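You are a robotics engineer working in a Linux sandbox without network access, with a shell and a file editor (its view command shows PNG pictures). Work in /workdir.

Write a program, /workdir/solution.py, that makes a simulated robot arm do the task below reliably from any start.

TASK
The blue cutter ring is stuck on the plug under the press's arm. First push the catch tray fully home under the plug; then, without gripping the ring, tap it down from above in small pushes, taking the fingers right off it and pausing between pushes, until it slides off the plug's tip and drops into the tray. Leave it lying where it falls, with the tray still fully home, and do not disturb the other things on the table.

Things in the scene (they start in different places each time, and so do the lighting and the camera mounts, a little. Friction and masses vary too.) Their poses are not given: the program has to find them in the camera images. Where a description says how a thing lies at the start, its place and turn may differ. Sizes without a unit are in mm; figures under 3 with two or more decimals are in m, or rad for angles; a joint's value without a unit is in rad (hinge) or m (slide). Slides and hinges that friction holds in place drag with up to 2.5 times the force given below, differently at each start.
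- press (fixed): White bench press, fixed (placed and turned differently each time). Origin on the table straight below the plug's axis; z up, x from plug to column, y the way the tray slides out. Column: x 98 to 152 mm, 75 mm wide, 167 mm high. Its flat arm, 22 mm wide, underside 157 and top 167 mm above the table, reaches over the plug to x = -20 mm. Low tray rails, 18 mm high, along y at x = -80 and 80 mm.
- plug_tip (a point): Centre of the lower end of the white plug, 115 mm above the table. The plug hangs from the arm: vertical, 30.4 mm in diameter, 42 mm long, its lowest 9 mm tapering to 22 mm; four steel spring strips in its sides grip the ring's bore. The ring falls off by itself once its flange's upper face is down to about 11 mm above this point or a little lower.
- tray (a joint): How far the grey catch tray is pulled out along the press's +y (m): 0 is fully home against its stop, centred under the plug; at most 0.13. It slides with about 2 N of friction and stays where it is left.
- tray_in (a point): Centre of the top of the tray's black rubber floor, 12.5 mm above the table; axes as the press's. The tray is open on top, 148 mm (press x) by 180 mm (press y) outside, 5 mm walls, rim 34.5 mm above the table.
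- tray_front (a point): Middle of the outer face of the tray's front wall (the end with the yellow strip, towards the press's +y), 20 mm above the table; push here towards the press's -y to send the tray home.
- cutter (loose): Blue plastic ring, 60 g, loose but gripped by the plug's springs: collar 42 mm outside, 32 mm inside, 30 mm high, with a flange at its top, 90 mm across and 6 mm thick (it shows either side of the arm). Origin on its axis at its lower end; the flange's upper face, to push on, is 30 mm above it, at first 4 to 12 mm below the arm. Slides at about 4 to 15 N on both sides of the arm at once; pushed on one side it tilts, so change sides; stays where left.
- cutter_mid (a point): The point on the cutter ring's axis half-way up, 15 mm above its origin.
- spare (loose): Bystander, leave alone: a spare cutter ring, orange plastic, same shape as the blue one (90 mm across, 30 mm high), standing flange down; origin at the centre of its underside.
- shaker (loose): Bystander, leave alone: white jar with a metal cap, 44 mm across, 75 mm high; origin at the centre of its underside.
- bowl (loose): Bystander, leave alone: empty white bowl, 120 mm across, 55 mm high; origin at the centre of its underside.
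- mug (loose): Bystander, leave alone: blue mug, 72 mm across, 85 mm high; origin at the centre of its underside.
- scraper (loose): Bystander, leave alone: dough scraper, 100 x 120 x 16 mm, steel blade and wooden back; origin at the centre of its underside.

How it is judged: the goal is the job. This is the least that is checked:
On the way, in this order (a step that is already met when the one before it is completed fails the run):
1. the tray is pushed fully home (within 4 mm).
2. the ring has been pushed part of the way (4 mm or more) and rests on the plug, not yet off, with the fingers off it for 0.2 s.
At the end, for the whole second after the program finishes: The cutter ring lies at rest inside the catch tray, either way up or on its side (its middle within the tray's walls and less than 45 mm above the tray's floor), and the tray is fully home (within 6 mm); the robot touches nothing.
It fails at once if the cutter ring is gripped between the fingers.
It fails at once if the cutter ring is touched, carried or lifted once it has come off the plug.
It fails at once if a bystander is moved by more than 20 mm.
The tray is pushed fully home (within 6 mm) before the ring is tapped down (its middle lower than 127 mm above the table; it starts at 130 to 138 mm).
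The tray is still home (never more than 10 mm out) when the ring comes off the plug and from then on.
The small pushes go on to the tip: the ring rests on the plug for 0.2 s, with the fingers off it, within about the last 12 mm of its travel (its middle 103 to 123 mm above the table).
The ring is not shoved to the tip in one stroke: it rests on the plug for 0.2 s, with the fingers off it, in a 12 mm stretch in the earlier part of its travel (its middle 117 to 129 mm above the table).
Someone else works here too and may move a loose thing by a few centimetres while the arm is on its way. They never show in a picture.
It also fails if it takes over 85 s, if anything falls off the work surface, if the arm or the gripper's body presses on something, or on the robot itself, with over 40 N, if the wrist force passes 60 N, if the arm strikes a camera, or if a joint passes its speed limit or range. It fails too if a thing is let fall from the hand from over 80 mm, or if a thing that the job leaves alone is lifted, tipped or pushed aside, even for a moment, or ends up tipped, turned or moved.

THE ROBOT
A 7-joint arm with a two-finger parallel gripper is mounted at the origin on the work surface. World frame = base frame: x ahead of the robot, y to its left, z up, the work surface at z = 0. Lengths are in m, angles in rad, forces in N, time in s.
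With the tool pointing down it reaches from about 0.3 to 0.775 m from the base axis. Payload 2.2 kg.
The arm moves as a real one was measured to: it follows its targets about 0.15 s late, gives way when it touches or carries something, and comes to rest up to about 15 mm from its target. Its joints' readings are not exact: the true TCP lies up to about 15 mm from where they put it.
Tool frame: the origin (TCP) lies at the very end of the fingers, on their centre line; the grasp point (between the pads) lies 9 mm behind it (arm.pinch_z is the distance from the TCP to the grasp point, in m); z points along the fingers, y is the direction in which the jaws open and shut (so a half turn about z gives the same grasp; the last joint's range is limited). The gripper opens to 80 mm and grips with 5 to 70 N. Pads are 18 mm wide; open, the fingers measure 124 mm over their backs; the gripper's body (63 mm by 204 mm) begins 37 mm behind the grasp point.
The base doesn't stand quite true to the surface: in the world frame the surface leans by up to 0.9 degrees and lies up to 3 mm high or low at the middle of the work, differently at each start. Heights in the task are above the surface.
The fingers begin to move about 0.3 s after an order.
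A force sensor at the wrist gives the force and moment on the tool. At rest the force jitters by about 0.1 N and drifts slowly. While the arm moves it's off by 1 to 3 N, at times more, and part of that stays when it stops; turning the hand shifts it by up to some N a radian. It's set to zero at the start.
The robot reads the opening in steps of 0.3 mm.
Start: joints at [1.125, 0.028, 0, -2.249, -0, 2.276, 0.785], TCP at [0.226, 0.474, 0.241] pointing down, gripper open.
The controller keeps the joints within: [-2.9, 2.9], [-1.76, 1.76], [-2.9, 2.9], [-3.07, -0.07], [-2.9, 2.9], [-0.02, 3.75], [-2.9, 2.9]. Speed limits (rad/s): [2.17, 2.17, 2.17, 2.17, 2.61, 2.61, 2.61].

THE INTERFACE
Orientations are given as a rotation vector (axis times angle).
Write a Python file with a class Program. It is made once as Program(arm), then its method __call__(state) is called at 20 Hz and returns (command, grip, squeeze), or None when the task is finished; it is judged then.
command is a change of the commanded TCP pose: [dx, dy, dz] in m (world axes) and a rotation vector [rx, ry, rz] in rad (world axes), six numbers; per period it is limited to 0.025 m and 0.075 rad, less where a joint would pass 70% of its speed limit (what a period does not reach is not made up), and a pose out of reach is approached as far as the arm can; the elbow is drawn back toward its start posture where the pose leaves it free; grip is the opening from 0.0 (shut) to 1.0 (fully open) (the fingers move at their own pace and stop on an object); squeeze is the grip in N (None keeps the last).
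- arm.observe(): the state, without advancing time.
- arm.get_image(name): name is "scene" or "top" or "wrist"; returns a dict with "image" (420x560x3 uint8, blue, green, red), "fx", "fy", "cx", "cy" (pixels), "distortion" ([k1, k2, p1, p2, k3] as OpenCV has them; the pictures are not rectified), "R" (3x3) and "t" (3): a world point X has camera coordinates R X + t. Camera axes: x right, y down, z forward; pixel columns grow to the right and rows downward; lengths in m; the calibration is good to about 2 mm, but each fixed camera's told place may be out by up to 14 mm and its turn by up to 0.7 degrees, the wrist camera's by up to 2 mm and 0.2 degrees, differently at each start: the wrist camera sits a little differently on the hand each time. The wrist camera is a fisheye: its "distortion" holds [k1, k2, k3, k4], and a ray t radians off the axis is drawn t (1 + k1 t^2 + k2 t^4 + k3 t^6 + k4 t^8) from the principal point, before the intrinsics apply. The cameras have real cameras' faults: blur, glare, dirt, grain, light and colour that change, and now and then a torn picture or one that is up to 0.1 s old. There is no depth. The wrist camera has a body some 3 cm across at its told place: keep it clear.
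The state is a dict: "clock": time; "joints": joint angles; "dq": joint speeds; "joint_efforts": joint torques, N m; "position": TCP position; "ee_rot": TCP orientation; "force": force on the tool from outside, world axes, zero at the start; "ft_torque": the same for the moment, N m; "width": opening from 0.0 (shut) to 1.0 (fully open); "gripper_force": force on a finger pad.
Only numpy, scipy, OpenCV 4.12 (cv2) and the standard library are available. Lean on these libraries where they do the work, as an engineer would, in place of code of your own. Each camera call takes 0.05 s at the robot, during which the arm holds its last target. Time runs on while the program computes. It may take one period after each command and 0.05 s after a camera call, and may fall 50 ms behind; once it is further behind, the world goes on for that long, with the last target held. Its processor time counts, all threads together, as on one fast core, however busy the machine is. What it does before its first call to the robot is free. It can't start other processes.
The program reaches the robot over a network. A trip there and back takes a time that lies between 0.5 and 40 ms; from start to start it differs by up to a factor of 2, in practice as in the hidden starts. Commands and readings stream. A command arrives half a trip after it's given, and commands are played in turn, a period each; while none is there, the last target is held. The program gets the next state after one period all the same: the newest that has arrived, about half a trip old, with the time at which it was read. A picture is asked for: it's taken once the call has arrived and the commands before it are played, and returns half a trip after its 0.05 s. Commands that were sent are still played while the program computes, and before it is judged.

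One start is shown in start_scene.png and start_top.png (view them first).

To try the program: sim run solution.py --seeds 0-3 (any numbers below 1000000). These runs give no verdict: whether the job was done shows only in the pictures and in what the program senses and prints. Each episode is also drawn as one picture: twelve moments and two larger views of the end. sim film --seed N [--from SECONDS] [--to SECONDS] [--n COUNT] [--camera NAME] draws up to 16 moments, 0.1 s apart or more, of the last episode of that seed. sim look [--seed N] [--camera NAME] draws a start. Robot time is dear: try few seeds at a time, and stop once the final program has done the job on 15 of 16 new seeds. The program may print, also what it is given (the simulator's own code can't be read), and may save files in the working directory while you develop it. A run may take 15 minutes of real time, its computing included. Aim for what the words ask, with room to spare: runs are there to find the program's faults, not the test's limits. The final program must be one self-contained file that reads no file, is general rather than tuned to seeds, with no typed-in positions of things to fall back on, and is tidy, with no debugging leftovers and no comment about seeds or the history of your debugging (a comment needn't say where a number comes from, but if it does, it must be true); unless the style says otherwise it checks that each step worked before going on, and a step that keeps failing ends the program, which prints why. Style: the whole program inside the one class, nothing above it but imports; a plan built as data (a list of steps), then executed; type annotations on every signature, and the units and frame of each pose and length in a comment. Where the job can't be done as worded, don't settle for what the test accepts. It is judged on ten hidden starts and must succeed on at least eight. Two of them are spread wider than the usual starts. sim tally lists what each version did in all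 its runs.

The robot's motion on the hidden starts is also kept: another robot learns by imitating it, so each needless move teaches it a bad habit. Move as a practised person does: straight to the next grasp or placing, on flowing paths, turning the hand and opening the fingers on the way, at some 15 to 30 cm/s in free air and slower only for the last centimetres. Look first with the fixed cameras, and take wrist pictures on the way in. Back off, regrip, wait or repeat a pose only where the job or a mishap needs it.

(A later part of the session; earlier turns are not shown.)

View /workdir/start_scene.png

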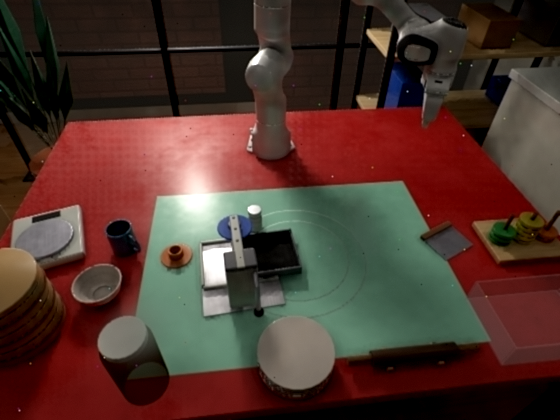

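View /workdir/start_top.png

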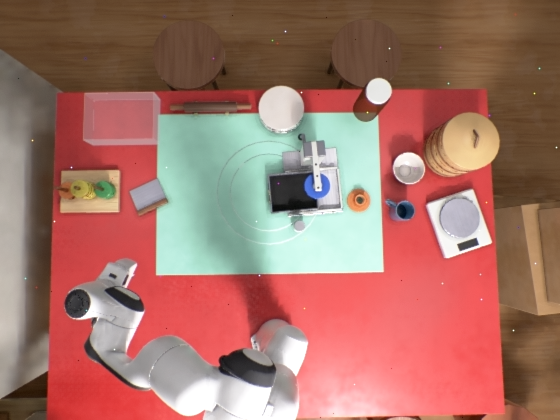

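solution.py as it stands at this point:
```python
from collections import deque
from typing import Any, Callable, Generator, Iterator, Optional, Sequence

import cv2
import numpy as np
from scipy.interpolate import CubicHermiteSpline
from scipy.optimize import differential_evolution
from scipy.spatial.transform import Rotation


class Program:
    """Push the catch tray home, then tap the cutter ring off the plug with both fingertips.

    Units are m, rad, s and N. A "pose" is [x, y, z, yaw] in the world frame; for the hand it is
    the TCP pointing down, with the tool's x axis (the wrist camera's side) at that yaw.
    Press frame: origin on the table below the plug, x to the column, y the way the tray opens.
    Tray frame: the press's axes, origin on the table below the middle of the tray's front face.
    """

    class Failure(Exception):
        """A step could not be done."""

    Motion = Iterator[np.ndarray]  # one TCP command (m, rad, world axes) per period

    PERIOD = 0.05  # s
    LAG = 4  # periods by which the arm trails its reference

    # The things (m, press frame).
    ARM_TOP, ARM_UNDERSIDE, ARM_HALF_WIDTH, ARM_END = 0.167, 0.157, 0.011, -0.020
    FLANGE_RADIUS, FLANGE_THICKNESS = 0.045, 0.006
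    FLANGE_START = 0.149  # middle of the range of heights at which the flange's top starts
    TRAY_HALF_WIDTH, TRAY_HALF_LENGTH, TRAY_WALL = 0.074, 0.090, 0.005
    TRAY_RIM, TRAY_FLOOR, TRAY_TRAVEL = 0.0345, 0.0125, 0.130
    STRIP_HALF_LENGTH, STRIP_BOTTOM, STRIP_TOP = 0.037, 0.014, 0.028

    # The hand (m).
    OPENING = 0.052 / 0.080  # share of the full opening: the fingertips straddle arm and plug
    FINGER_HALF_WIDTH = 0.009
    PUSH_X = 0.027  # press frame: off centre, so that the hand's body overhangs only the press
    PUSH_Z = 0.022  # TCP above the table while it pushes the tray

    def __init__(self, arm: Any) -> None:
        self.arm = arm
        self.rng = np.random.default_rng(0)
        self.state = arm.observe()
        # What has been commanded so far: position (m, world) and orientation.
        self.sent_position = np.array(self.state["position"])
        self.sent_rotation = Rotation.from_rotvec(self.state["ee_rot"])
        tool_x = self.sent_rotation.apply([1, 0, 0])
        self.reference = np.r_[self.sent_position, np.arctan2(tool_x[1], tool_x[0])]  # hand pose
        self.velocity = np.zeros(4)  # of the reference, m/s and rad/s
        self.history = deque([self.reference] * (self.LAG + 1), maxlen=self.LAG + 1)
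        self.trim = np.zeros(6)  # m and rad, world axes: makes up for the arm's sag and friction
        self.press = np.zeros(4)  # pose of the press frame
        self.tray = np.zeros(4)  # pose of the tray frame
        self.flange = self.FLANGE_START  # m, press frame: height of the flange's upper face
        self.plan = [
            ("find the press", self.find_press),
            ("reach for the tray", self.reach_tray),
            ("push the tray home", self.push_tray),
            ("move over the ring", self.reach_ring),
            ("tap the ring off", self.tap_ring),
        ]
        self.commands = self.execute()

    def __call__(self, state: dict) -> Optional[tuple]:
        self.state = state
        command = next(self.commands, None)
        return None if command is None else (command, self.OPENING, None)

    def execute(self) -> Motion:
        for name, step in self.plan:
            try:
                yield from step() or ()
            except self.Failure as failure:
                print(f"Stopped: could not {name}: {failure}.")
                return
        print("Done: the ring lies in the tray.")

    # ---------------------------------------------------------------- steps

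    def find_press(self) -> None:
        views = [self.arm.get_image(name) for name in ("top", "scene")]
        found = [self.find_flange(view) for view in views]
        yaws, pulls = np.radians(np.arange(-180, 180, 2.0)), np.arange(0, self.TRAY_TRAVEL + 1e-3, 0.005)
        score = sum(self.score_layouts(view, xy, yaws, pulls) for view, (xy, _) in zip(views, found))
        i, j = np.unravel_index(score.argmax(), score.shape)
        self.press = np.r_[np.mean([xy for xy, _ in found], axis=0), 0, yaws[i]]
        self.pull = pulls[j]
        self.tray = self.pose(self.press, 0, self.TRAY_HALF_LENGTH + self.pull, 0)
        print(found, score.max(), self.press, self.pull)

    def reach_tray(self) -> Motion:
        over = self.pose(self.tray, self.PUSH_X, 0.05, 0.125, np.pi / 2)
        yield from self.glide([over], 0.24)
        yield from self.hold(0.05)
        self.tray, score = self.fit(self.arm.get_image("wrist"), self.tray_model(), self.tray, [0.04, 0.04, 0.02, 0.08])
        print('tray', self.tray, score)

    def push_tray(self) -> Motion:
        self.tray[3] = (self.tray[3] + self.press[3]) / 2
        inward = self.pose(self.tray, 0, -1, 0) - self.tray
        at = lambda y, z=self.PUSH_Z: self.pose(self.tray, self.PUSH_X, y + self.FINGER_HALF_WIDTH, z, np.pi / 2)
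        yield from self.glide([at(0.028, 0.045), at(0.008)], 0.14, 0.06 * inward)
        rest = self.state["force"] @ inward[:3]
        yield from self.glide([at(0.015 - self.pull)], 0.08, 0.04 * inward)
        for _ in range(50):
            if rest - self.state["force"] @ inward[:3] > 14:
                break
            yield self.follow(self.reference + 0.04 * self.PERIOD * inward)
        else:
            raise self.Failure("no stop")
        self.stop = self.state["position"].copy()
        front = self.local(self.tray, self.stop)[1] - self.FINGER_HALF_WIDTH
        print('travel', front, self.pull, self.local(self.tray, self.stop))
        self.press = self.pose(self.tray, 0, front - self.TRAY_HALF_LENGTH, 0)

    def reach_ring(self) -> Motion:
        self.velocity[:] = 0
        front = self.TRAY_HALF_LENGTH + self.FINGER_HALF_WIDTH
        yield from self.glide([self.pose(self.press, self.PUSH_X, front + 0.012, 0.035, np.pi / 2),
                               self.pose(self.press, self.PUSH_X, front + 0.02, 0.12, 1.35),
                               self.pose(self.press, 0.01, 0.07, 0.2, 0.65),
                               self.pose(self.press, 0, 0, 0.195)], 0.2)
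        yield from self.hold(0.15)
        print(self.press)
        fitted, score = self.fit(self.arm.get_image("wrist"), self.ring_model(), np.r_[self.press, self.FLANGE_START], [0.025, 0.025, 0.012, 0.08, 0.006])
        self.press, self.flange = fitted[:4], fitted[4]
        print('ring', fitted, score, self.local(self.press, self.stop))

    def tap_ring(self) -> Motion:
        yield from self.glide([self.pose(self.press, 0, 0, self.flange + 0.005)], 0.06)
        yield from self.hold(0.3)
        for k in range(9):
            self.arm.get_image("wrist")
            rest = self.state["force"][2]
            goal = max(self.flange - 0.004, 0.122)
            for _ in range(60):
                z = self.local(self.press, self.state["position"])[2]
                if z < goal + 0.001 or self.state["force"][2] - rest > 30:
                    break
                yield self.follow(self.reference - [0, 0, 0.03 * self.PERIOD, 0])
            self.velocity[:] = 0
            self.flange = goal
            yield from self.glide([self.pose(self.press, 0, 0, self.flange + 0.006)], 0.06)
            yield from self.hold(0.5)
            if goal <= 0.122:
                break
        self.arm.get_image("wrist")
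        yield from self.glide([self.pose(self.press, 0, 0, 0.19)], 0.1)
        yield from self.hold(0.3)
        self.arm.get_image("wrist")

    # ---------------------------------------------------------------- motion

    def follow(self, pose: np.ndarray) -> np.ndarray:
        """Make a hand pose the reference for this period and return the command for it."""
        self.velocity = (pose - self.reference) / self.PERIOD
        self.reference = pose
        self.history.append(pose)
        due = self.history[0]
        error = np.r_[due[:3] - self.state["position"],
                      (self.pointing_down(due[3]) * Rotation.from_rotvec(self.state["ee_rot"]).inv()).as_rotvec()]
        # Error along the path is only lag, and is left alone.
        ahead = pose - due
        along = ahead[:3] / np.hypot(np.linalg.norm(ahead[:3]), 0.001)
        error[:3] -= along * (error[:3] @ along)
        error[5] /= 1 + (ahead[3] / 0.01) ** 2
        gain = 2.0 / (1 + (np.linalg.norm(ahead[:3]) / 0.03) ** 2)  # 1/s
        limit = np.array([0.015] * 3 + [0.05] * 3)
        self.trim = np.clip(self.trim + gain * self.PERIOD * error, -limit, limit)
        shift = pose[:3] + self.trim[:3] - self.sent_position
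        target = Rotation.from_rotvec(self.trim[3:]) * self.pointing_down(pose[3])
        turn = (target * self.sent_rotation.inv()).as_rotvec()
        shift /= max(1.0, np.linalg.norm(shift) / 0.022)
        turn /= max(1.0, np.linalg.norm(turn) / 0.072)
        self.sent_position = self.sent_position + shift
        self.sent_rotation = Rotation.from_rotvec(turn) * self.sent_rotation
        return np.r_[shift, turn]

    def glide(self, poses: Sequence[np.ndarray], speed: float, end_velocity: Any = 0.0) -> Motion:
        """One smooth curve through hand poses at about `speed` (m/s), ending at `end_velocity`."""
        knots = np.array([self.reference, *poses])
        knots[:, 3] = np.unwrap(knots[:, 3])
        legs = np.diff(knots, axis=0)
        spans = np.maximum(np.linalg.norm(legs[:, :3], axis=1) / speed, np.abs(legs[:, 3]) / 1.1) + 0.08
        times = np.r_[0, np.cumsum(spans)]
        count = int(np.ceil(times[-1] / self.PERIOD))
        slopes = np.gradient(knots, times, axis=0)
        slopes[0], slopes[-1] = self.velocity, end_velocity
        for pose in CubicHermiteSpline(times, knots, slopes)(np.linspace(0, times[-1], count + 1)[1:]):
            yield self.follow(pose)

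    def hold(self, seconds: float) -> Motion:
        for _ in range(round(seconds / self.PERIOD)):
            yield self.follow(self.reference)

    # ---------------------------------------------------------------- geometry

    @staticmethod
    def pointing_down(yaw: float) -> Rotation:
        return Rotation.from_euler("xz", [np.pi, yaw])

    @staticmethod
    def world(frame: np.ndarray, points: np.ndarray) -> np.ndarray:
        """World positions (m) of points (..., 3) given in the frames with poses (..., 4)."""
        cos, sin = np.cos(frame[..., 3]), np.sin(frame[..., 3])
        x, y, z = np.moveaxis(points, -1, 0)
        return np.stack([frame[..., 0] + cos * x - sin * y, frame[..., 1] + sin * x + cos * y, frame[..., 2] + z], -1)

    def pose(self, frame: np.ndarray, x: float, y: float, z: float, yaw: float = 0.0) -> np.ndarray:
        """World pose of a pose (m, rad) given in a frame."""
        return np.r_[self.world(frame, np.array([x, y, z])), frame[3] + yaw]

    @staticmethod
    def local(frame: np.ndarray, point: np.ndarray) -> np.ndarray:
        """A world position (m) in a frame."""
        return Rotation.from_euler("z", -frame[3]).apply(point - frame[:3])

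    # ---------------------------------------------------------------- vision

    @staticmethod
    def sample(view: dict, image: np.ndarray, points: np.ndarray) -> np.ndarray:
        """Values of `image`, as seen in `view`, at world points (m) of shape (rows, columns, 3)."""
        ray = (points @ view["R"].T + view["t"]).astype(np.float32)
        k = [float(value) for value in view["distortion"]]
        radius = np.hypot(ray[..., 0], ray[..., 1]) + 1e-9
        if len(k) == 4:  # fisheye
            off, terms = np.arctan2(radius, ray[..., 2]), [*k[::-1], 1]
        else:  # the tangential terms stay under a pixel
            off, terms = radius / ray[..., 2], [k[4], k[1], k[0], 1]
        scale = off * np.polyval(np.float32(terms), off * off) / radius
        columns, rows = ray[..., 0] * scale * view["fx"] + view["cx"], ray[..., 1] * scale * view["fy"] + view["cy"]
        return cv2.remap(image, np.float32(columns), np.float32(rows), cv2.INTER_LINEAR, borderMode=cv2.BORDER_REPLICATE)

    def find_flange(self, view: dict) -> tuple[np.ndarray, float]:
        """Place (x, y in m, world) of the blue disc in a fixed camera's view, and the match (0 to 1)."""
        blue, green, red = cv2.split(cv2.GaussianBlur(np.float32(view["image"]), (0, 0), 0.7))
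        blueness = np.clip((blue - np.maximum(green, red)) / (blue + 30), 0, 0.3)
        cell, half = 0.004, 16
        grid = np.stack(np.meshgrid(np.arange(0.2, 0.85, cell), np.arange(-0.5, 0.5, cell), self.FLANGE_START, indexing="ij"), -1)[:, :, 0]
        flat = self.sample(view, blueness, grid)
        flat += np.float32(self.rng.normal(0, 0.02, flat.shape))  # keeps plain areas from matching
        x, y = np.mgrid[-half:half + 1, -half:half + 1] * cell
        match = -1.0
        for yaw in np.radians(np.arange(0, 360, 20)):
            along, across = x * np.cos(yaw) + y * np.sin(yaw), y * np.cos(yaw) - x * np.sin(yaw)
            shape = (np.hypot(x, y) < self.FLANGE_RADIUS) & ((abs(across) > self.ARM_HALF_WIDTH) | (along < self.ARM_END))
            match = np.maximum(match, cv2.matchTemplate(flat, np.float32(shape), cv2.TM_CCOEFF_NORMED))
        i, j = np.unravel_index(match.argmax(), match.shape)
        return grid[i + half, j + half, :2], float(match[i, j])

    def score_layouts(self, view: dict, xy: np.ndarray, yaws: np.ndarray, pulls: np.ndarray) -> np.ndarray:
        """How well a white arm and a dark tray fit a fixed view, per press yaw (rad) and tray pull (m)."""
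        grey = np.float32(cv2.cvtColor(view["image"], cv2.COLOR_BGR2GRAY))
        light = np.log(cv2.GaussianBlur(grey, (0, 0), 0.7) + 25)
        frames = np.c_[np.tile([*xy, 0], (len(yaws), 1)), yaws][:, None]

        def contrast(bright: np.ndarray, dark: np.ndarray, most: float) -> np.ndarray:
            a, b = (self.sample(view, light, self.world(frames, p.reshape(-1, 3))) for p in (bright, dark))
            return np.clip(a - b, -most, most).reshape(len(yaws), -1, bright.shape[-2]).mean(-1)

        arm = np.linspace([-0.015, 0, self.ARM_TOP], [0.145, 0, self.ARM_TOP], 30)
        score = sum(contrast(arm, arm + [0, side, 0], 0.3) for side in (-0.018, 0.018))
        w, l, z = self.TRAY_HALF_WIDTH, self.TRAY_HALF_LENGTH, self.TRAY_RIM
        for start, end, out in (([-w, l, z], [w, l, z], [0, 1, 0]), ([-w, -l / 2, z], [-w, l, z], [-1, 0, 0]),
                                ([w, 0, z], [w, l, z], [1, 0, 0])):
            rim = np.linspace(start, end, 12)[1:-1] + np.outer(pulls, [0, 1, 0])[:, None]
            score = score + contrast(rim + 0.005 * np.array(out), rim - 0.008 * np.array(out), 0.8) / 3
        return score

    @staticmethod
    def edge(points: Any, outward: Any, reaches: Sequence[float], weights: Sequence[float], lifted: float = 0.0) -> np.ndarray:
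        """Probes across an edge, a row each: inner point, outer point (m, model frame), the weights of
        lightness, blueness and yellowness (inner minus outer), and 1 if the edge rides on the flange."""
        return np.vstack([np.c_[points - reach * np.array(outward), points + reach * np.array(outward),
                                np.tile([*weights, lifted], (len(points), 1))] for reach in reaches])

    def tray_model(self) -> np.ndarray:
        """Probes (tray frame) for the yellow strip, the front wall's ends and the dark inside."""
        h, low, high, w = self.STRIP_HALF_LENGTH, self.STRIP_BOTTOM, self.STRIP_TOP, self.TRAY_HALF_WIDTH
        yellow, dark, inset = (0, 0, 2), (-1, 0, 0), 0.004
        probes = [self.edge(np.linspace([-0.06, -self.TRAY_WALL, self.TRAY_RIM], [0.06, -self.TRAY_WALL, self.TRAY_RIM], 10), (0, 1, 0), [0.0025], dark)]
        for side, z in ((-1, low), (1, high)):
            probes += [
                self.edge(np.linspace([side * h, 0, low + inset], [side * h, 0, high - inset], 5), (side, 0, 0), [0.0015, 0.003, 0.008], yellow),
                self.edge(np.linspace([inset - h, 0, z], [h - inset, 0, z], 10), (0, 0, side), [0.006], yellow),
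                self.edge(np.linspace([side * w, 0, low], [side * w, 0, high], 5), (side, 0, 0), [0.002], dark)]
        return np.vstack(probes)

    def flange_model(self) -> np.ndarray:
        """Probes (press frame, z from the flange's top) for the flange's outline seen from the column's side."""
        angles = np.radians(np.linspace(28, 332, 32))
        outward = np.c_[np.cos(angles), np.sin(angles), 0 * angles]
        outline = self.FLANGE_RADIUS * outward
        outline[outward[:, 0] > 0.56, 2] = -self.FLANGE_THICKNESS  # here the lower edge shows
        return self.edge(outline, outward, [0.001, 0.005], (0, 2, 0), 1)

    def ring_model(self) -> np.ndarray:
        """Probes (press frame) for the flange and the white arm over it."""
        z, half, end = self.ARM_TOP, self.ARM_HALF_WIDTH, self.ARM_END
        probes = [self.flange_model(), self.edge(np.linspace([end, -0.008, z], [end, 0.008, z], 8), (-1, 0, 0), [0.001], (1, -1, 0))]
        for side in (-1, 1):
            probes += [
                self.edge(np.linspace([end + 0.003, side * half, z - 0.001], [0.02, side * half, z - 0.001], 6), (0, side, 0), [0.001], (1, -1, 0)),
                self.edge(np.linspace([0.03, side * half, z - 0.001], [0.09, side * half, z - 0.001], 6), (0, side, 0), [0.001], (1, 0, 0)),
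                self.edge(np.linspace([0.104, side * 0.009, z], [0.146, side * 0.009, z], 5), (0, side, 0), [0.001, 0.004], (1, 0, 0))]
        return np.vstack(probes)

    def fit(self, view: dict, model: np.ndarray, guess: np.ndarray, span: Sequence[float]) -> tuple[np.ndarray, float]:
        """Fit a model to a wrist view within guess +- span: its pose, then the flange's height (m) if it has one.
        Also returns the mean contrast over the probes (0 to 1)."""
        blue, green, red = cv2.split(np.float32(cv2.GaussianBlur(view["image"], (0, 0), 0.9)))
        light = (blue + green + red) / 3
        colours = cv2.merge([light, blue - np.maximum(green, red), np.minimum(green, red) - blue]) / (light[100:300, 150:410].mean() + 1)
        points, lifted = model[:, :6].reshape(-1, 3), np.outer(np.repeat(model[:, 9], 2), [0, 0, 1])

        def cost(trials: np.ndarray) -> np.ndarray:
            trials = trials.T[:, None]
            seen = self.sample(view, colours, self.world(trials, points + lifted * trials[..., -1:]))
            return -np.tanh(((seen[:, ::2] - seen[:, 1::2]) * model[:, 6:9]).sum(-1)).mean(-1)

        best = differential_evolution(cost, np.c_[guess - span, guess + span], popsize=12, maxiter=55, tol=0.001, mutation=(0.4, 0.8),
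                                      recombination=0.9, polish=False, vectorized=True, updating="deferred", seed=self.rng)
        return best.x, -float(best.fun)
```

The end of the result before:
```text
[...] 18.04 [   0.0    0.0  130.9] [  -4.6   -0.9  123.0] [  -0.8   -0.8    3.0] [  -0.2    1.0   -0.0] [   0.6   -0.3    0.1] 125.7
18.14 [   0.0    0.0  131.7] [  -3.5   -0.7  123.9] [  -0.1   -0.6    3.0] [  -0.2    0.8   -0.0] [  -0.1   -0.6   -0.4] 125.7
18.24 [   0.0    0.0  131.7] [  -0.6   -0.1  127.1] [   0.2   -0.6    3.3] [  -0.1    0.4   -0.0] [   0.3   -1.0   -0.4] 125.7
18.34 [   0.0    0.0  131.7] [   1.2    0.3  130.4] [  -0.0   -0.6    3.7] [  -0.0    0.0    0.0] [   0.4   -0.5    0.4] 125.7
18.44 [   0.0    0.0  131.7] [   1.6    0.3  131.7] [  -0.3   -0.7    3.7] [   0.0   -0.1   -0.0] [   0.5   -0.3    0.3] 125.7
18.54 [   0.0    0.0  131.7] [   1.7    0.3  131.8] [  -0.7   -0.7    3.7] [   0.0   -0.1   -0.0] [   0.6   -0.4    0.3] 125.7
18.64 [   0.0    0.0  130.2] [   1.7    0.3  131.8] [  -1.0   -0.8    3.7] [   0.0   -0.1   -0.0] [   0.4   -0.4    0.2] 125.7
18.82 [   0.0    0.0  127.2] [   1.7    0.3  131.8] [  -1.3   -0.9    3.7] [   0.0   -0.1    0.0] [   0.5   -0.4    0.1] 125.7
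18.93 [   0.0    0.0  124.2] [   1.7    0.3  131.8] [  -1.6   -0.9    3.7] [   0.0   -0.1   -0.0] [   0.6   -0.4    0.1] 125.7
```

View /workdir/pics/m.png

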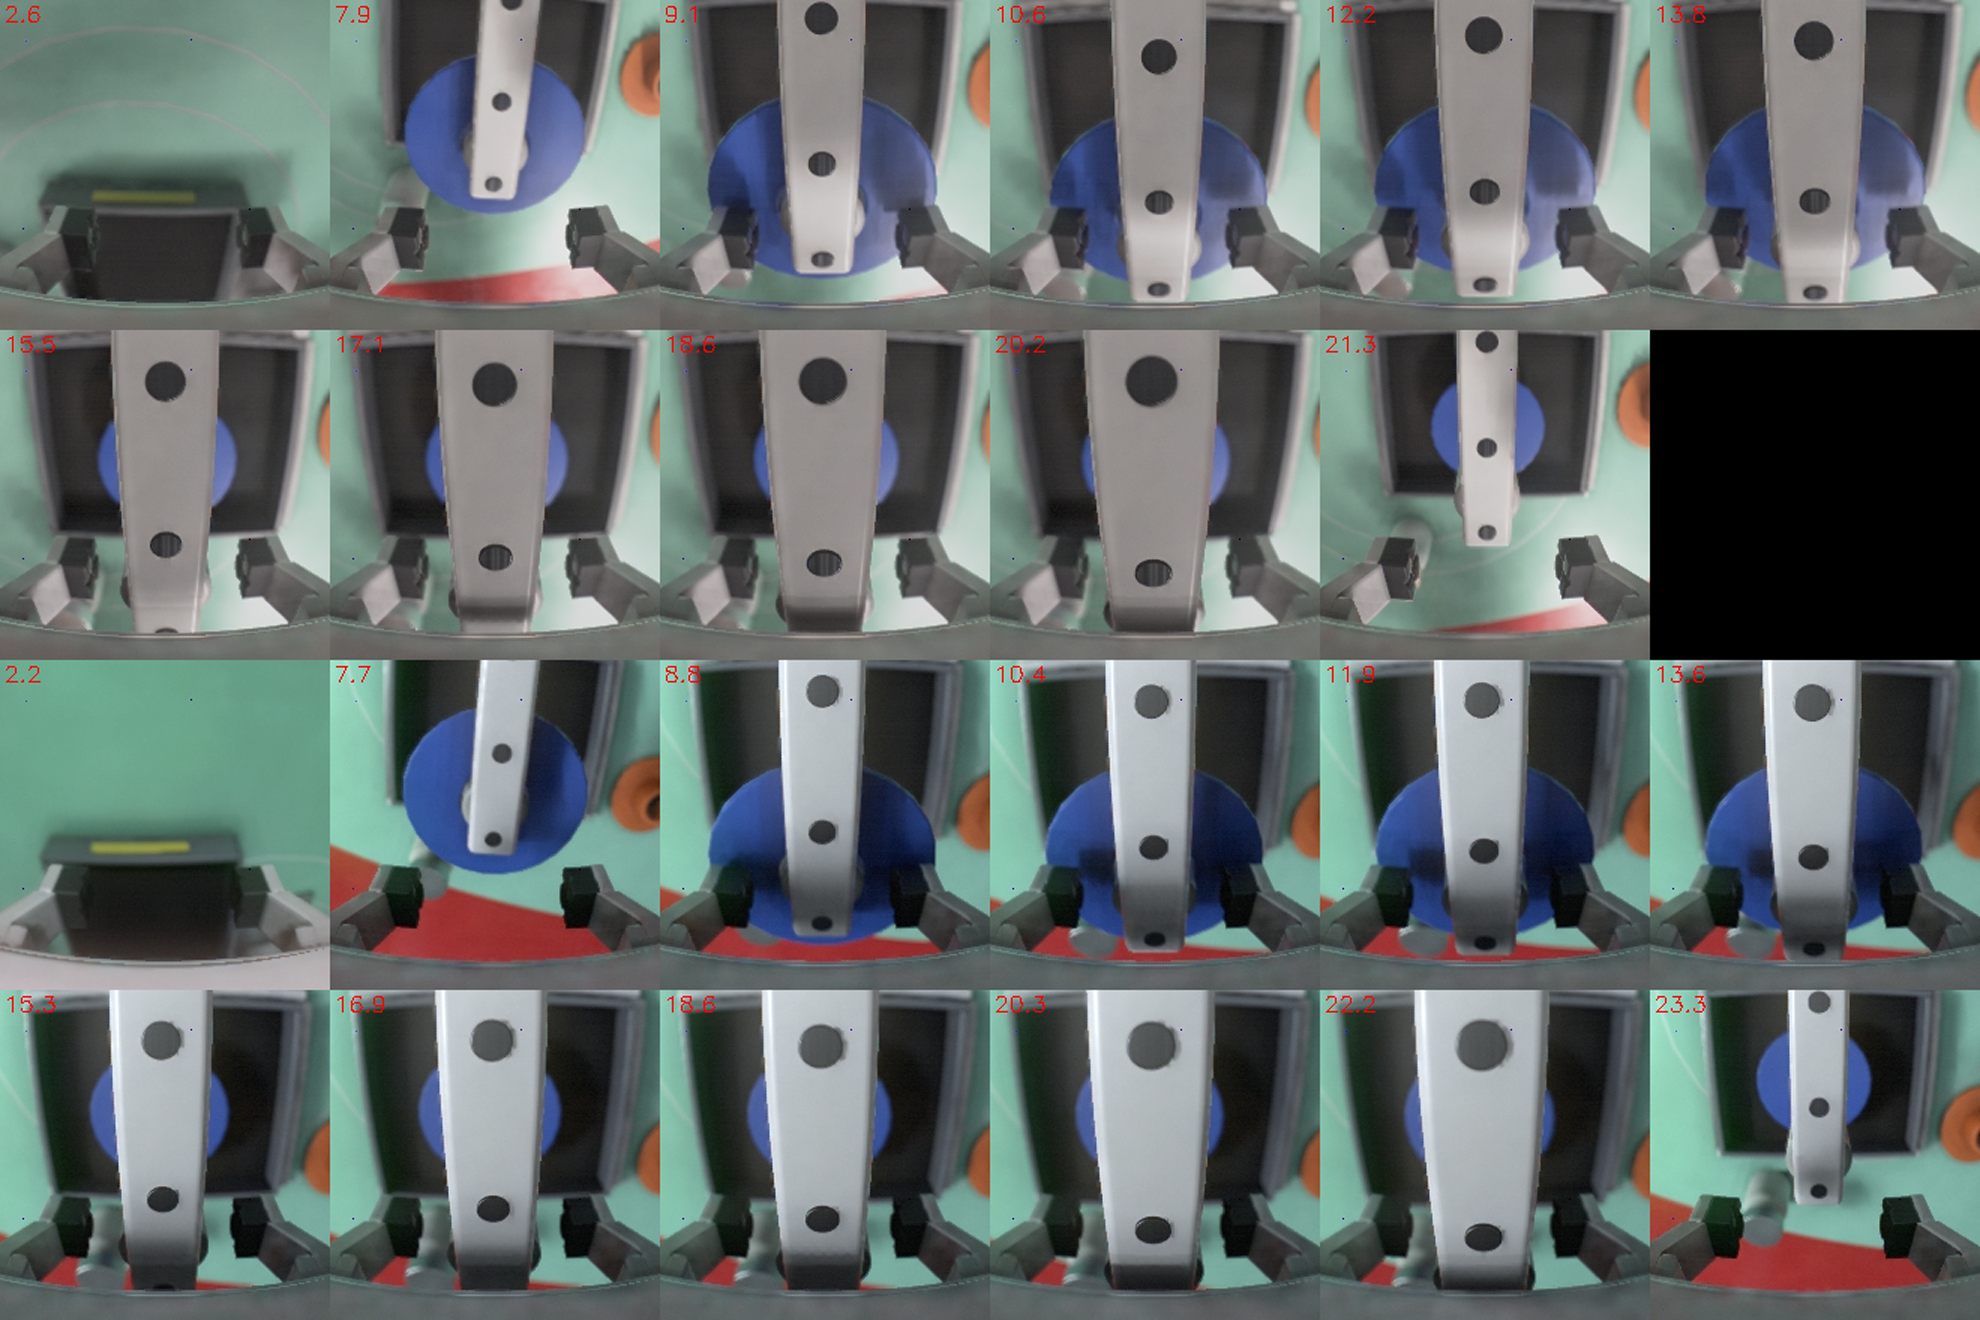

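```bash
cd /workdir; cat > edit.py <<'E'
s=open('solution.py').read()
a=s.index('    PERIOD = '); b=s.index('    # ---------------------------------------------------------------- geometry')
new='''    PERIOD = 0.05  # s
    LAG = 4  # periods by which the arm trails its reference
    ATTEMPTS = 3  # failures of one step that end the program
    FORCE_LIMIT = 30.0  # N at the wrist: more is a mishap

    # The things (m, press frame).
    ARM_TOP, ARM_HALF_WIDTH, ARM_END = 0.167, 0.011, -0.020
    FLANGE_RADIUS, FLANGE_THICKNESS = 0.045, 0.006
    FLANGE_START = 0.149  # middle of the range of heights at which the flange's top starts
    TRAY_HALF_WIDTH, TRAY_HALF_LENGTH, TRAY_WALL = 0.074, 0.090, 0.005
    TRAY_RIM, TRAY_TRAVEL = 0.0345, 0.130
    STRIP_HALF_LENGTH, STRIP_BOTTOM, STRIP_TOP = 0.037, 0.014, 0.028  # the tray's yellow strip

    # The hand (m, press frame).
    OPENING = 0.052 / 0.080  # share of the full opening: the fingertips straddle arm and plug
    FINGER_HALF_WIDTH = 0.009
    PUSH_X = 0.024  # off centre, so that the hand's body overhangs nothing beside the outer rail
    PUSH_Z = 0.024  # height of the TCP while it pushes the tray
    STOP_FORCE = 10.0  # N: well above the tray's friction
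    TAP_DEPTH, TAP_LIFT = 0.004, 0.006
    TAP_PAUSE = 0.3  # s
    TAP_FLOOR = 0.122  # height of the TCP at which the hand's body is about to meet the press's arm
    CLEAR_Z = 0.190  # height of the TCP at which the fingers are clear of the press

    def __init__(self, arm: Any) -> None:
        self.arm = arm
        self.rng = np.random.default_rng(0)
        self.state = arm.observe()
        self.speed = 0.0  # m/s, of the TCP as measured
        # What has been commanded so far: position (m, world) and orientation.
        self.sent_position = np.array(self.state["position"])
        self.sent_rotation = Rotation.from_rotvec(self.state["ee_rot"])
        tool_x = self.sent_rotation.apply([1, 0, 0])
        self.reference = np.r_[self.sent_position, np.arctan2(tool_x[1], tool_x[0])]  # hand pose
        self.velocity = np.zeros(4)  # of the reference: m/s and rad/s, world
        self.history = deque([self.reference] * (self.LAG + 1), maxlen=self.LAG + 1)
        self.trim = np.zeros(6)  # m and rad, world axes: makes up for the arm's sag and friction
        self.force_limit = self.FORCE_LIMIT  # N
        # What has been found out so far.
        self.press = np.zeros(4)  # pose of the press frame
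        self.tray = np.zeros(4)  # pose of the tray frame
        self.pull = (0.0, self.TRAY_TRAVEL)  # m: least and most that the tray may be out
        self.stop = np.zeros(3)  # m, world: the TCP when the tray met its stop
        self.flange = self.FLANGE_START  # m, press frame: height of the flange's upper face
        # The plan: what to do, how, and the step to resume from if it fails.
        self.plan = [
            ("find the press", self.find_press, "find the press"),
            ("reach for the tray", self.reach_tray, "find the press"),
            ("push the tray home", self.push_tray, "find the press"),
            ("move over the ring", self.reach_ring, "find the press"),
            ("tap the ring off", self.tap_ring, "move over the ring"),
            ("see the ring at rest in the tray", self.check_catch, "see the ring at rest in the tray"),
        ]
        self.commands = self.execute()

    def __call__(self, state: dict) -> Optional[tuple[np.ndarray, float, None]]:
        elapsed = state["clock"] - self.state["clock"]
        if elapsed > 0:
            self.speed = np.linalg.norm(state["position"] - self.state["position"]) / elapsed
        self.state = state
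        command = next(self.commands, None)
        return None if command is None else (command, self.OPENING, None)

    def execute(self) -> Motion:
        """Run the plan, backing off and resuming after a failed step."""
        names = [name for name, _, _ in self.plan]
        failures: Counter[str] = Counter()
        index = 0
        while index < len(self.plan):
            name, step, resume = self.plan[index]
            try:
                yield from step()
                index += 1
            except self.Failure as failure:
                print(f"Could not {name}: {failure}.")
                failures[name] += 1
                if resume != name:
                    yield from self.back_off(out_of_sight=resume == names[0])
                if failures[name] == self.ATTEMPTS:
                    print(f"Giving up after {self.ATTEMPTS} attempts to {name}.")
                    return
                index = names.index(resume)
        print("Done: the ring lies in the tray.")

    # ---------------------------------------------------------------- steps

    def find_press(self) -> Motion:
        """Place the press and the tray roughly with the fixed cameras."""
        views = [self.arm.get_image(name) for name in ("top", "scene")]
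        places, matches = zip(*(self.find_flange(view) for view in views))
        best = int(np.argmax(matches))
        if matches[best] < 0.55:
            yield from self.hold(0.3)
            raise self.Failure("neither fixed camera shows the blue ring")
        # Each camera is off by its own few centimetres; one that is off by more saw something else.
        agree = [np.linalg.norm(place - places[best]) < 0.06 for place in places]
        yaws, pulls = np.radians(np.arange(-180, 180, 2.0)), np.arange(0, self.TRAY_TRAVEL + 0.001, 0.005)
        score = sum(self.score_layouts(view, place, yaws, pulls) for view, place in compress(zip(views, places), agree))
        i, j = np.unravel_index(score.argmax(), score.shape)
        self.press = np.r_[np.mean(list(compress(places, agree)), axis=0), 0, yaws[i]]
        self.tray = self.pose(self.press, 0, self.TRAY_HALF_LENGTH + pulls[j], 0)

    def reach_tray(self) -> Motion:
        """Come down in front of the tray, placing it exactly with the wrist camera on the way."""
        yield from self.glide([self.pose(self.tray, self.PUSH_X, 0.05, 0.135, np.pi / 2)], 0.22, self.sinking(0.03))
        yield from self.coast(0.25)
        expected = self.local(self.press, self.tray[:3])[1] - self.TRAY_HALF_LENGTH
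        self.tray = yield from self.look("the tray's front", self.tray_model(), self.tray, [0.04, 0.05, 0.02, 0.08], 0.25)
        self.tray[3] = (self.tray[3] + self.press[3]) / 2
        # Where the two looks differ, either the fixed cameras are off or the tray has been moved.
        seen = self.local(self.press, self.tray[:3])[1] - self.TRAY_HALF_LENGTH
        self.pull = (min(expected, seen) - 0.008, max(expected, seen) + 0.015)
        corner, entry = (self.pose(self.tray, self.PUSH_X, gap + self.FINGER_HALF_WIDTH, z, np.pi / 2)
                         for gap, z in ((0.032, 0.05), (0.008, self.PUSH_Z)))
        yield from self.glide([corner, entry], 0.15, 0.06 * self.inward())

    def push_tray(self) -> Motion:
        """Slide the tray in with the sides of the fingertips until its stop holds them."""
        inward = self.inward()
        unloaded = self.state["force"].copy()
        least, most = self.pull
        while True:
            travel = self.FINGER_HALF_WIDTH - self.local(self.tray, self.state["position"])[1]
            if (unloaded - self.state["force"]) @ inward[:3] > self.STOP_FORCE and self.speed < 0.008:
                break
            if travel > most:
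                raise self.Failure("the fingers met no stop")
            wanted = np.interp(least - travel, [0.015, 0.04], [0.04, 0.11])  # m/s
            pace = min(wanted, self.velocity @ inward + 0.01)
            yield self.follow(self.reference + pace * self.PERIOD * inward)
        if travel < least - 0.025:
            raise self.Failure("the fingers were stopped too early")
        self.stop = self.state["position"].copy()
        self.press = self.pose(self.tray, 0, -travel - self.TRAY_HALF_LENGTH, 0)
        self.velocity = np.zeros(4)

    def reach_ring(self) -> Motion:
        """Rise, turn the jaws across the press's arm, and place the ring exactly from above."""
        path = [self.pose(self.press, 0, 0, self.CLEAR_Z + 0.015)]
        if self.local(self.press, self.state["position"])[2] < self.ARM_TOP:
            front = self.TRAY_HALF_LENGTH + self.FINGER_HALF_WIDTH
            path[:0] = [self.pose(self.press, self.PUSH_X, front + 0.010, 0.04, np.pi / 2),
                        self.pose(self.press, self.PUSH_X, front + 0.015, 0.12, 1.3),
                        self.pose(self.press, 0.012, 0.07, self.CLEAR_Z + 0.012, 0.55)]
        self.trim_into_reference()
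        yield from self.glide(path, 0.2, self.sinking(0.025))
        yield from self.coast(0.3)
        guess = np.r_[self.press, self.FLANGE_START - 0.01]
        found = yield from self.look("the ring", self.ring_model(), guess, [0.025, 0.025, 0.012, 0.08, 0.018], 0.25)
        self.press, self.flange = found[:4], found[4]
        out = self.local(self.press, self.stop)[1] - self.FINGER_HALF_WIDTH - self.TRAY_HALF_LENGTH
        if out > 0.010:
            raise self.Failure(f"the tray stopped {out * 1000:.0f} mm short of home")

    def tap_ring(self) -> Motion:
        """Push the flange down a little at a time, on both sides of the arm, until the ring drops."""
        yield from self.glide([self.pose(self.press, 0, 0, self.flange + 0.008)], 0.07, self.sinking(0.03))
        futile = 0
        while futile < self.ATTEMPTS:
            yield from self.stroke(max(self.flange - self.TAP_DEPTH, self.TAP_FLOOR))
            yield from self.stroke(self.height() + self.TAP_LIFT)
            for _ in range(round(self.TAP_PAUSE / self.PERIOD)):
                yield self.follow(self.reference, steer=False)
            # A second picture makes sure that a missing ring is not just a bad picture.
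            seen = self.flange_height() or self.flange_height()
            if seen is None:
                return
            futile += seen > self.flange - self.TAP_DEPTH / 4
            self.flange = min(self.flange, seen)
        raise self.Failure("the ring does not move")

    def check_catch(self) -> Motion:
        """Lift the fingers clear of the press and see that the ring lies still in the tray."""
        self.trim_into_reference()
        yield from self.glide([self.pose(self.press, 0, 0, self.CLEAR_Z)], 0.15)
        before = None
        for _ in range(15):
            yield from self.hold(0.15)
            place = self.ring_in_tray()
            if place is not None and before is not None and np.linalg.norm(place - before) < 0.003:
                return
            before = place
        raise self.Failure("it is not in sight there" if before is None else "it keeps moving")

    def back_off(self, out_of_sight: bool) -> Motion:
        """After a mishap: let go, rise clear of the press and, if asked, leave the fixed cameras' view of it."""
        self.force_limit, self.velocity = np.inf, np.zeros(4)
        self.trim_into_reference()
        here = np.r_[self.state["position"], self.reference[3]]
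        above = np.r_[here[:2], max(here[2], self.press[2] + self.CLEAR_Z + 0.02), here[3]]
        aside = [self.pose(self.press, 0, 0.3, self.CLEAR_Z + 0.04, np.pi / 2)] if out_of_sight else []
        yield from self.glide([here], 0.1)
        yield from self.glide([above, *aside], 0.18)
        yield from self.hold(0.3)
        self.force_limit = self.FORCE_LIMIT

    # ---------------------------------------------------------------- motion

    def follow(self, pose: np.ndarray, steer: bool = True) -> np.ndarray:
        """Make a hand pose the reference for this period and return the command for it.
        With `steer`, the trim works off the arm's error across its path."""
        if np.linalg.norm(self.state["force"]) > self.force_limit:
            raise self.Failure("the hand ran into something")
        self.velocity = (pose - self.reference) / self.PERIOD
        self.reference = pose
        self.history.append(pose)
        if steer:
            due = self.history[0]
            twist = self.pointing_down(due[3]) * Rotation.from_rotvec(self.state["ee_rot"]).inv()
            error = np.r_[due[:3] - self.state["position"], twist.as_rotvec()]
            ahead = pose - due
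            lead = np.linalg.norm(ahead[:3])  # m
            along = ahead[:3] / (lead + 1e-9)
            error[:3] -= along * (error[:3] @ along)  # error along the path is only lag
            error[5] /= 1 + (ahead[3] / 0.01) ** 2
            gain = 2.0 / (1 + (lead / 0.025) ** 2)  # 1/s, less at speed
            limit = np.repeat([0.015, 0.05], 3)  # m, rad
            self.trim = np.clip(self.trim + gain * self.PERIOD * error, -limit, limit)
        shift = pose[:3] + self.trim[:3] - self.sent_position
        target = Rotation.from_rotvec(self.trim[3:]) * self.pointing_down(pose[3])
        turn = (target * self.sent_rotation.inv()).as_rotvec()
        shift /= max(1.0, np.linalg.norm(shift) / 0.022)  # within what one period may carry
        turn /= max(1.0, np.linalg.norm(turn) / 0.072)
        self.sent_position = self.sent_position + shift
        self.sent_rotation = Rotation.from_rotvec(turn) * self.sent_rotation
        return np.r_[shift, turn]

    def trim_into_reference(self) -> None:
        """Forget the position trim built up in contact, without a jump in the command."""
        self.reference = self.reference + np.r_[self.trim[:3], 0]
        self.trim[:3] = 0

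    def glide(self, poses: Sequence[np.ndarray], speed: float, end_velocity: Optional[np.ndarray] = None) -> Motion:
        """One smooth curve through hand poses at about `speed` (m/s), ending at `end_velocity` (m/s, rad/s, world)."""
        end_velocity = np.zeros(4) if end_velocity is None else end_velocity
        knots = np.array([self.reference, *poses])
        knots[:, 3] = np.unwrap(knots[:, 3])
        legs = np.diff(knots, axis=0)
        spans = np.maximum(np.linalg.norm(legs[:, :3], axis=1) / speed, np.abs(legs[:, 3]) / 1.1) + 0.08  # s
        times = np.r_[0, np.cumsum(spans)]
        slopes = np.gradient(knots, times, axis=0)
        slopes[0], slopes[-1] = self.velocity, end_velocity
        count = int(np.ceil(times[-1] / self.PERIOD))
        for pose in CubicHermiteSpline(times, knots, slopes)(np.linspace(0, times[-1], count + 1)[1:]):
            yield self.follow(pose)
        self.velocity = end_velocity

    def coast(self, seconds: float) -> Motion:
        """Carry on at the present velocity."""
        for _ in range(round(seconds / self.PERIOD)):
            yield self.follow(self.reference + self.velocity * self.PERIOD)

    def hold(self, seconds: float) -> Motion:
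        """Stay at the present reference."""
        self.velocity = np.zeros(4)
        yield from self.coast(seconds)

    def stroke(self, goal: float) -> Motion:
        """Move the TCP straight up or down to a height (m, press frame), however much the arm gives way.
        Motion that is still on its way through the arm's lag is counted in, so it does not overshoot."""
        sense = np.sign(goal - self.height())
        for _ in range(round(3.0 / self.PERIOD)):
            left = sense * (goal - self.height())
            if left < 0.001 or (sense < 0 and self.state["force"][2] > 0.75 * self.FORCE_LIMIT):
                return
            pending = sense * (self.reference[2] - self.history[0][2])
            pace = np.clip(8.0 * (left - pending), 0.004, 0.06)  # m/s
            on_ring = sense < 0 and left < self.TAP_DEPTH
            yield self.follow(self.reference + self.sinking(-sense * pace) * self.PERIOD, steer=on_ring)
        if sense > 0:
            raise self.Failure("the fingers do not lift off the ring")

'''
s=s[:a]+new+s[b:]
s=s.replace('''    @staticmethod
    def pointing_down(yaw: float) -> Rotation:
''','''    def height(self) -> float:
        """Measured height of the TCP (m, press frame)."""
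        return self.state["position"][2] - self.press[2]

    def inward(self) -> np.ndarray:
        """Change of pose (world) per metre along the tray's way home."""
        return self.pose(self.tray, 0, -1, 0) - self.tray

    @staticmethod
    def sinking(speed: float) -> np.ndarray:
        """Velocity of a pose (world) that goes straight down at `speed` (m/s)."""
        return np.array([0, 0, -speed, 0])

    @staticmethod
    def pointing_down(yaw: float) -> Rotation:
        """Orientation of the tool (world) at a yaw (rad)."""
''')
s=s.replace('from collections import deque\nfrom typing import Any, Callable,','from collections import Counter, deque\nfrom itertools import compress\nfrom typing import Any,')
a=s.index('    def fit(')
s=s[:a]+'''    @staticmethod
    def colours(view: dict) -> np.ndarray:
        """Lightness, blueness and yellowness of a wrist view, as shares of its mean lightness."""
        blue, green, red = cv2.split(np.float32(cv2.GaussianBlur(view["image"], (0, 0), 0.9)))
        light = (blue + green + red) / 3
        return cv2.merge([light, blue - np.maximum(green, red), np.minimum(green, red) - blue]) / (light[100:300, 150:410].mean() + 1)

    def contrast(self, view: dict, colours: np.ndarray, model: np.ndarray, trials: np.ndarray) -> np.ndarray:
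        """Mean contrast (up to 1) over a model's probes for each row of `trials`: the model's pose
        and, if it has a flange, that one's height (m)."""
        trials = trials[:, None]
        points = model[:, :6].reshape(-1, 3) + np.outer(np.repeat(model[:, 9], 2), [0, 0, 1]) * trials[..., -1:]
        seen = self.sample(view, colours, self.world(trials, points))
        return np.tanh(((seen[:, ::2] - seen[:, 1::2]) * model[:, 6:9]).sum(-1)).mean(-1)

    def fit(self, view: dict, model: np.ndarray, guess: np.ndarray, span: Sequence[float]) -> tuple[np.ndarray, float]:
        """The trial within guess +- span (m, rad) that fits a wrist view best, and its contrast."""
        colours = self.colours(view)
        best = differential_evolution(
            lambda trials: -self.contrast(view, colours, model, trials.T), np.c_[guess - span, guess + span],
            popsize=12, maxiter=60, tol=0.001, mutation=(0.4, 0.8), recombination=0.9,
            polish=False, vectorized=True, updating="deferred", seed=self.rng)
        return best.x, -float(best.fun)

    def look(self, what: str, model: np.ndarray, guess: np.ndarray, span: Sequence[float],
             least: float) -> Generator[np.ndarray, None, np.ndarray]:
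        """Fit a model to a wrist picture; looks again while the contrast is under `least`."""
        for _ in range(self.ATTEMPTS):
            found, contrast = self.fit(self.arm.get_image("wrist"), model, guess, span)
            if contrast > least:
                return found
            yield from self.hold(0.15)
        raise self.Failure(f"the wrist camera does not show {what}")

    def flange_height(self) -> Optional[float]:
        """Height (m, press frame) of the flange's top in a new wrist picture; None if it is not on the plug."""
        view = self.arm.get_image("wrist")
        heights = np.arange(0.115, 0.158, 0.0005)
        trials = np.c_[np.tile(self.press, (len(heights), 1)), heights]
        contrast = self.contrast(view, self.colours(view), self.flange_model(), trials)
        return float(heights[contrast.argmax()]) if contrast.max() > 0.12 else None

    def ring_in_tray(self) -> Optional[np.ndarray]:
        """Middle (x, y in m, press frame) of the blue inside the tray in a new wrist picture, if there is any."""
        view = self.arm.get_image("wrist")
        x, y = np.mgrid[-1:1:50j, -1:1:60j]
        grid = np.stack([x * self.TRAY_HALF_WIDTH, y * self.TRAY_HALF_LENGTH, 0 * x + self.TRAY_RIM], -1)
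        blue = self.sample(view, self.colours(view), self.world(self.press, grid))[..., 1] > 0.2
        return grid[blue, :2].mean(0) if blue.mean() > 0.02 else None
'''
open('solution.py','w').write(s)
E
python3 edit.py
cat > off.py <<'E'
import pickle,sys,numpy as np
from solution import Program as P
np.set_printoptions(precision=3,suppress=True,linewidth=170)
p=P.__new__(P); p.rng=np.random.default_rng(1)
for f in sys.argv[1:]:
    log,pics=pickle.load(open(f,'rb')); p.press=log[-1][3]; print(f)
    for n,v,t,*_ in pics[3:]:
        h=np.arange(.115,.158,.0005); C=p.colours(v); c=p.contrast(v,C,p.flange_model(),np.c_[np.tile(p.press,(len(h),1)),h])
        zs=[st['position'][2]-p.press[2] for st,*_ in log if 7<st['clock']<=t and np.hypot(*p.local(p.press,st['position'])[:2])<.02] or [0]
        x, y = np.mgrid[-1:1:50j, -1:1:60j]
        g=np.stack([x*.074,y*.09,0*x+.0345],-1); B=p.sample(v,C,p.world(p.press,g))[...,1]
        print(' %.1f seen %.1f c %.2f  minz %.1f now %.1f'%(t,h[c.argmax()]*1e3,c.max(),min(zs)*1e3,zs[-1]*1e3),np.percentile(B,[50,80,90,97]),(B>.2).mean().round(3))
E
python3 off.py d/r_*
```

```text
d/r_1799216026710.pkl
 7.9 seen 150.0 c 0.58  minz 199.9 now 199.9 [-0.005  0.368  0.425  0.501] 0.277
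 9.1 seen 151.0 c 0.39  minz 156.7 now 156.7 [-0.009  0.26   0.328  0.493] 0.258
 10.6 seen 138.5 c 0.29  minz 141.2 now 149.2 [-0.01   0.216  0.306  0.411] 0.217
 12.2 seen 136.5 c 0.31  minz 138.6 now 147.2 [-0.009  0.224  0.309  0.406] 0.219
 13.8 seen 133.5 c 0.29  minz 135.4 now 144.1 [-0.012  0.219  0.31   0.401] 0.212
 15.5 seen 142.0 c 0.05  minz 128.0 now 140.2 [-0.014  0.008  0.019  0.4  ] 0.055
 17.1 seen 136.0 c 0.05  minz 124.1 now 135.0 [-0.014  0.007  0.015  0.35 ] 0.043
 18.6 seen 137.5 c 0.04  minz 122.9 now 131.8 [-0.016  0.007  0.015  0.235] 0.034
 20.2 seen 132.0 c 0.04  minz 122.8 now 127.8 [-0.018  0.006  0.014  0.149] 0.027
 21.3 seen 115.0 c 0.11  minz 122.8 now 192.5 [-0.007  0.013  0.168  0.473] 0.095
d/r_1799216028305.pkl
 7.7 seen 152.5 c 0.67  minz 198.7 now 198.7 [0.043 0.385 0.557 0.611] 0.286
 8.8 seen 152.5 c 0.53  minz 157.5 now 157.7 [0.034 0.232 0.46  0.58 ] 0.221
 10.4 seen 141.5 c 0.37  minz 143.1 now 151.9 [0.034 0.217 0.338 0.543] 0.222
 11.9 seen 138.5 c 0.38  minz 140.2 now 149.3 [0.03  0.222 0.342 0.538] 0.221
 13.6 seen 134.0 c 0.38  minz 136.2 now 146.6 [0.031 0.221 0.405 0.535] 0.219
 15.3 seen 143.5 c 0.06  minz 130.8 now 142.4 [0.017 0.044 0.059 0.502] 0.058
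 16.9 seen 139.0 c 0.07  minz 127.3 now 137.8 [0.017 0.043 0.059 0.448] 0.049
 18.6 seen 136.0 c 0.06  minz 123.4 now 134.4 [0.017 0.043 0.058 0.35 ] 0.041
 20.3 seen 139.5 c 0.05  minz 123.2 now 129.5 [0.015 0.04  0.053 0.254] 0.033
 22.2 seen 136.5 c 0.05  minz 122.9 now 126.4 [0.015 0.038 0.05  0.161] 0.027
 23.3 seen 115.0 c 0.11  minz 122.9 now 193.2 [0.015 0.049 0.299 0.582] 0.108
```

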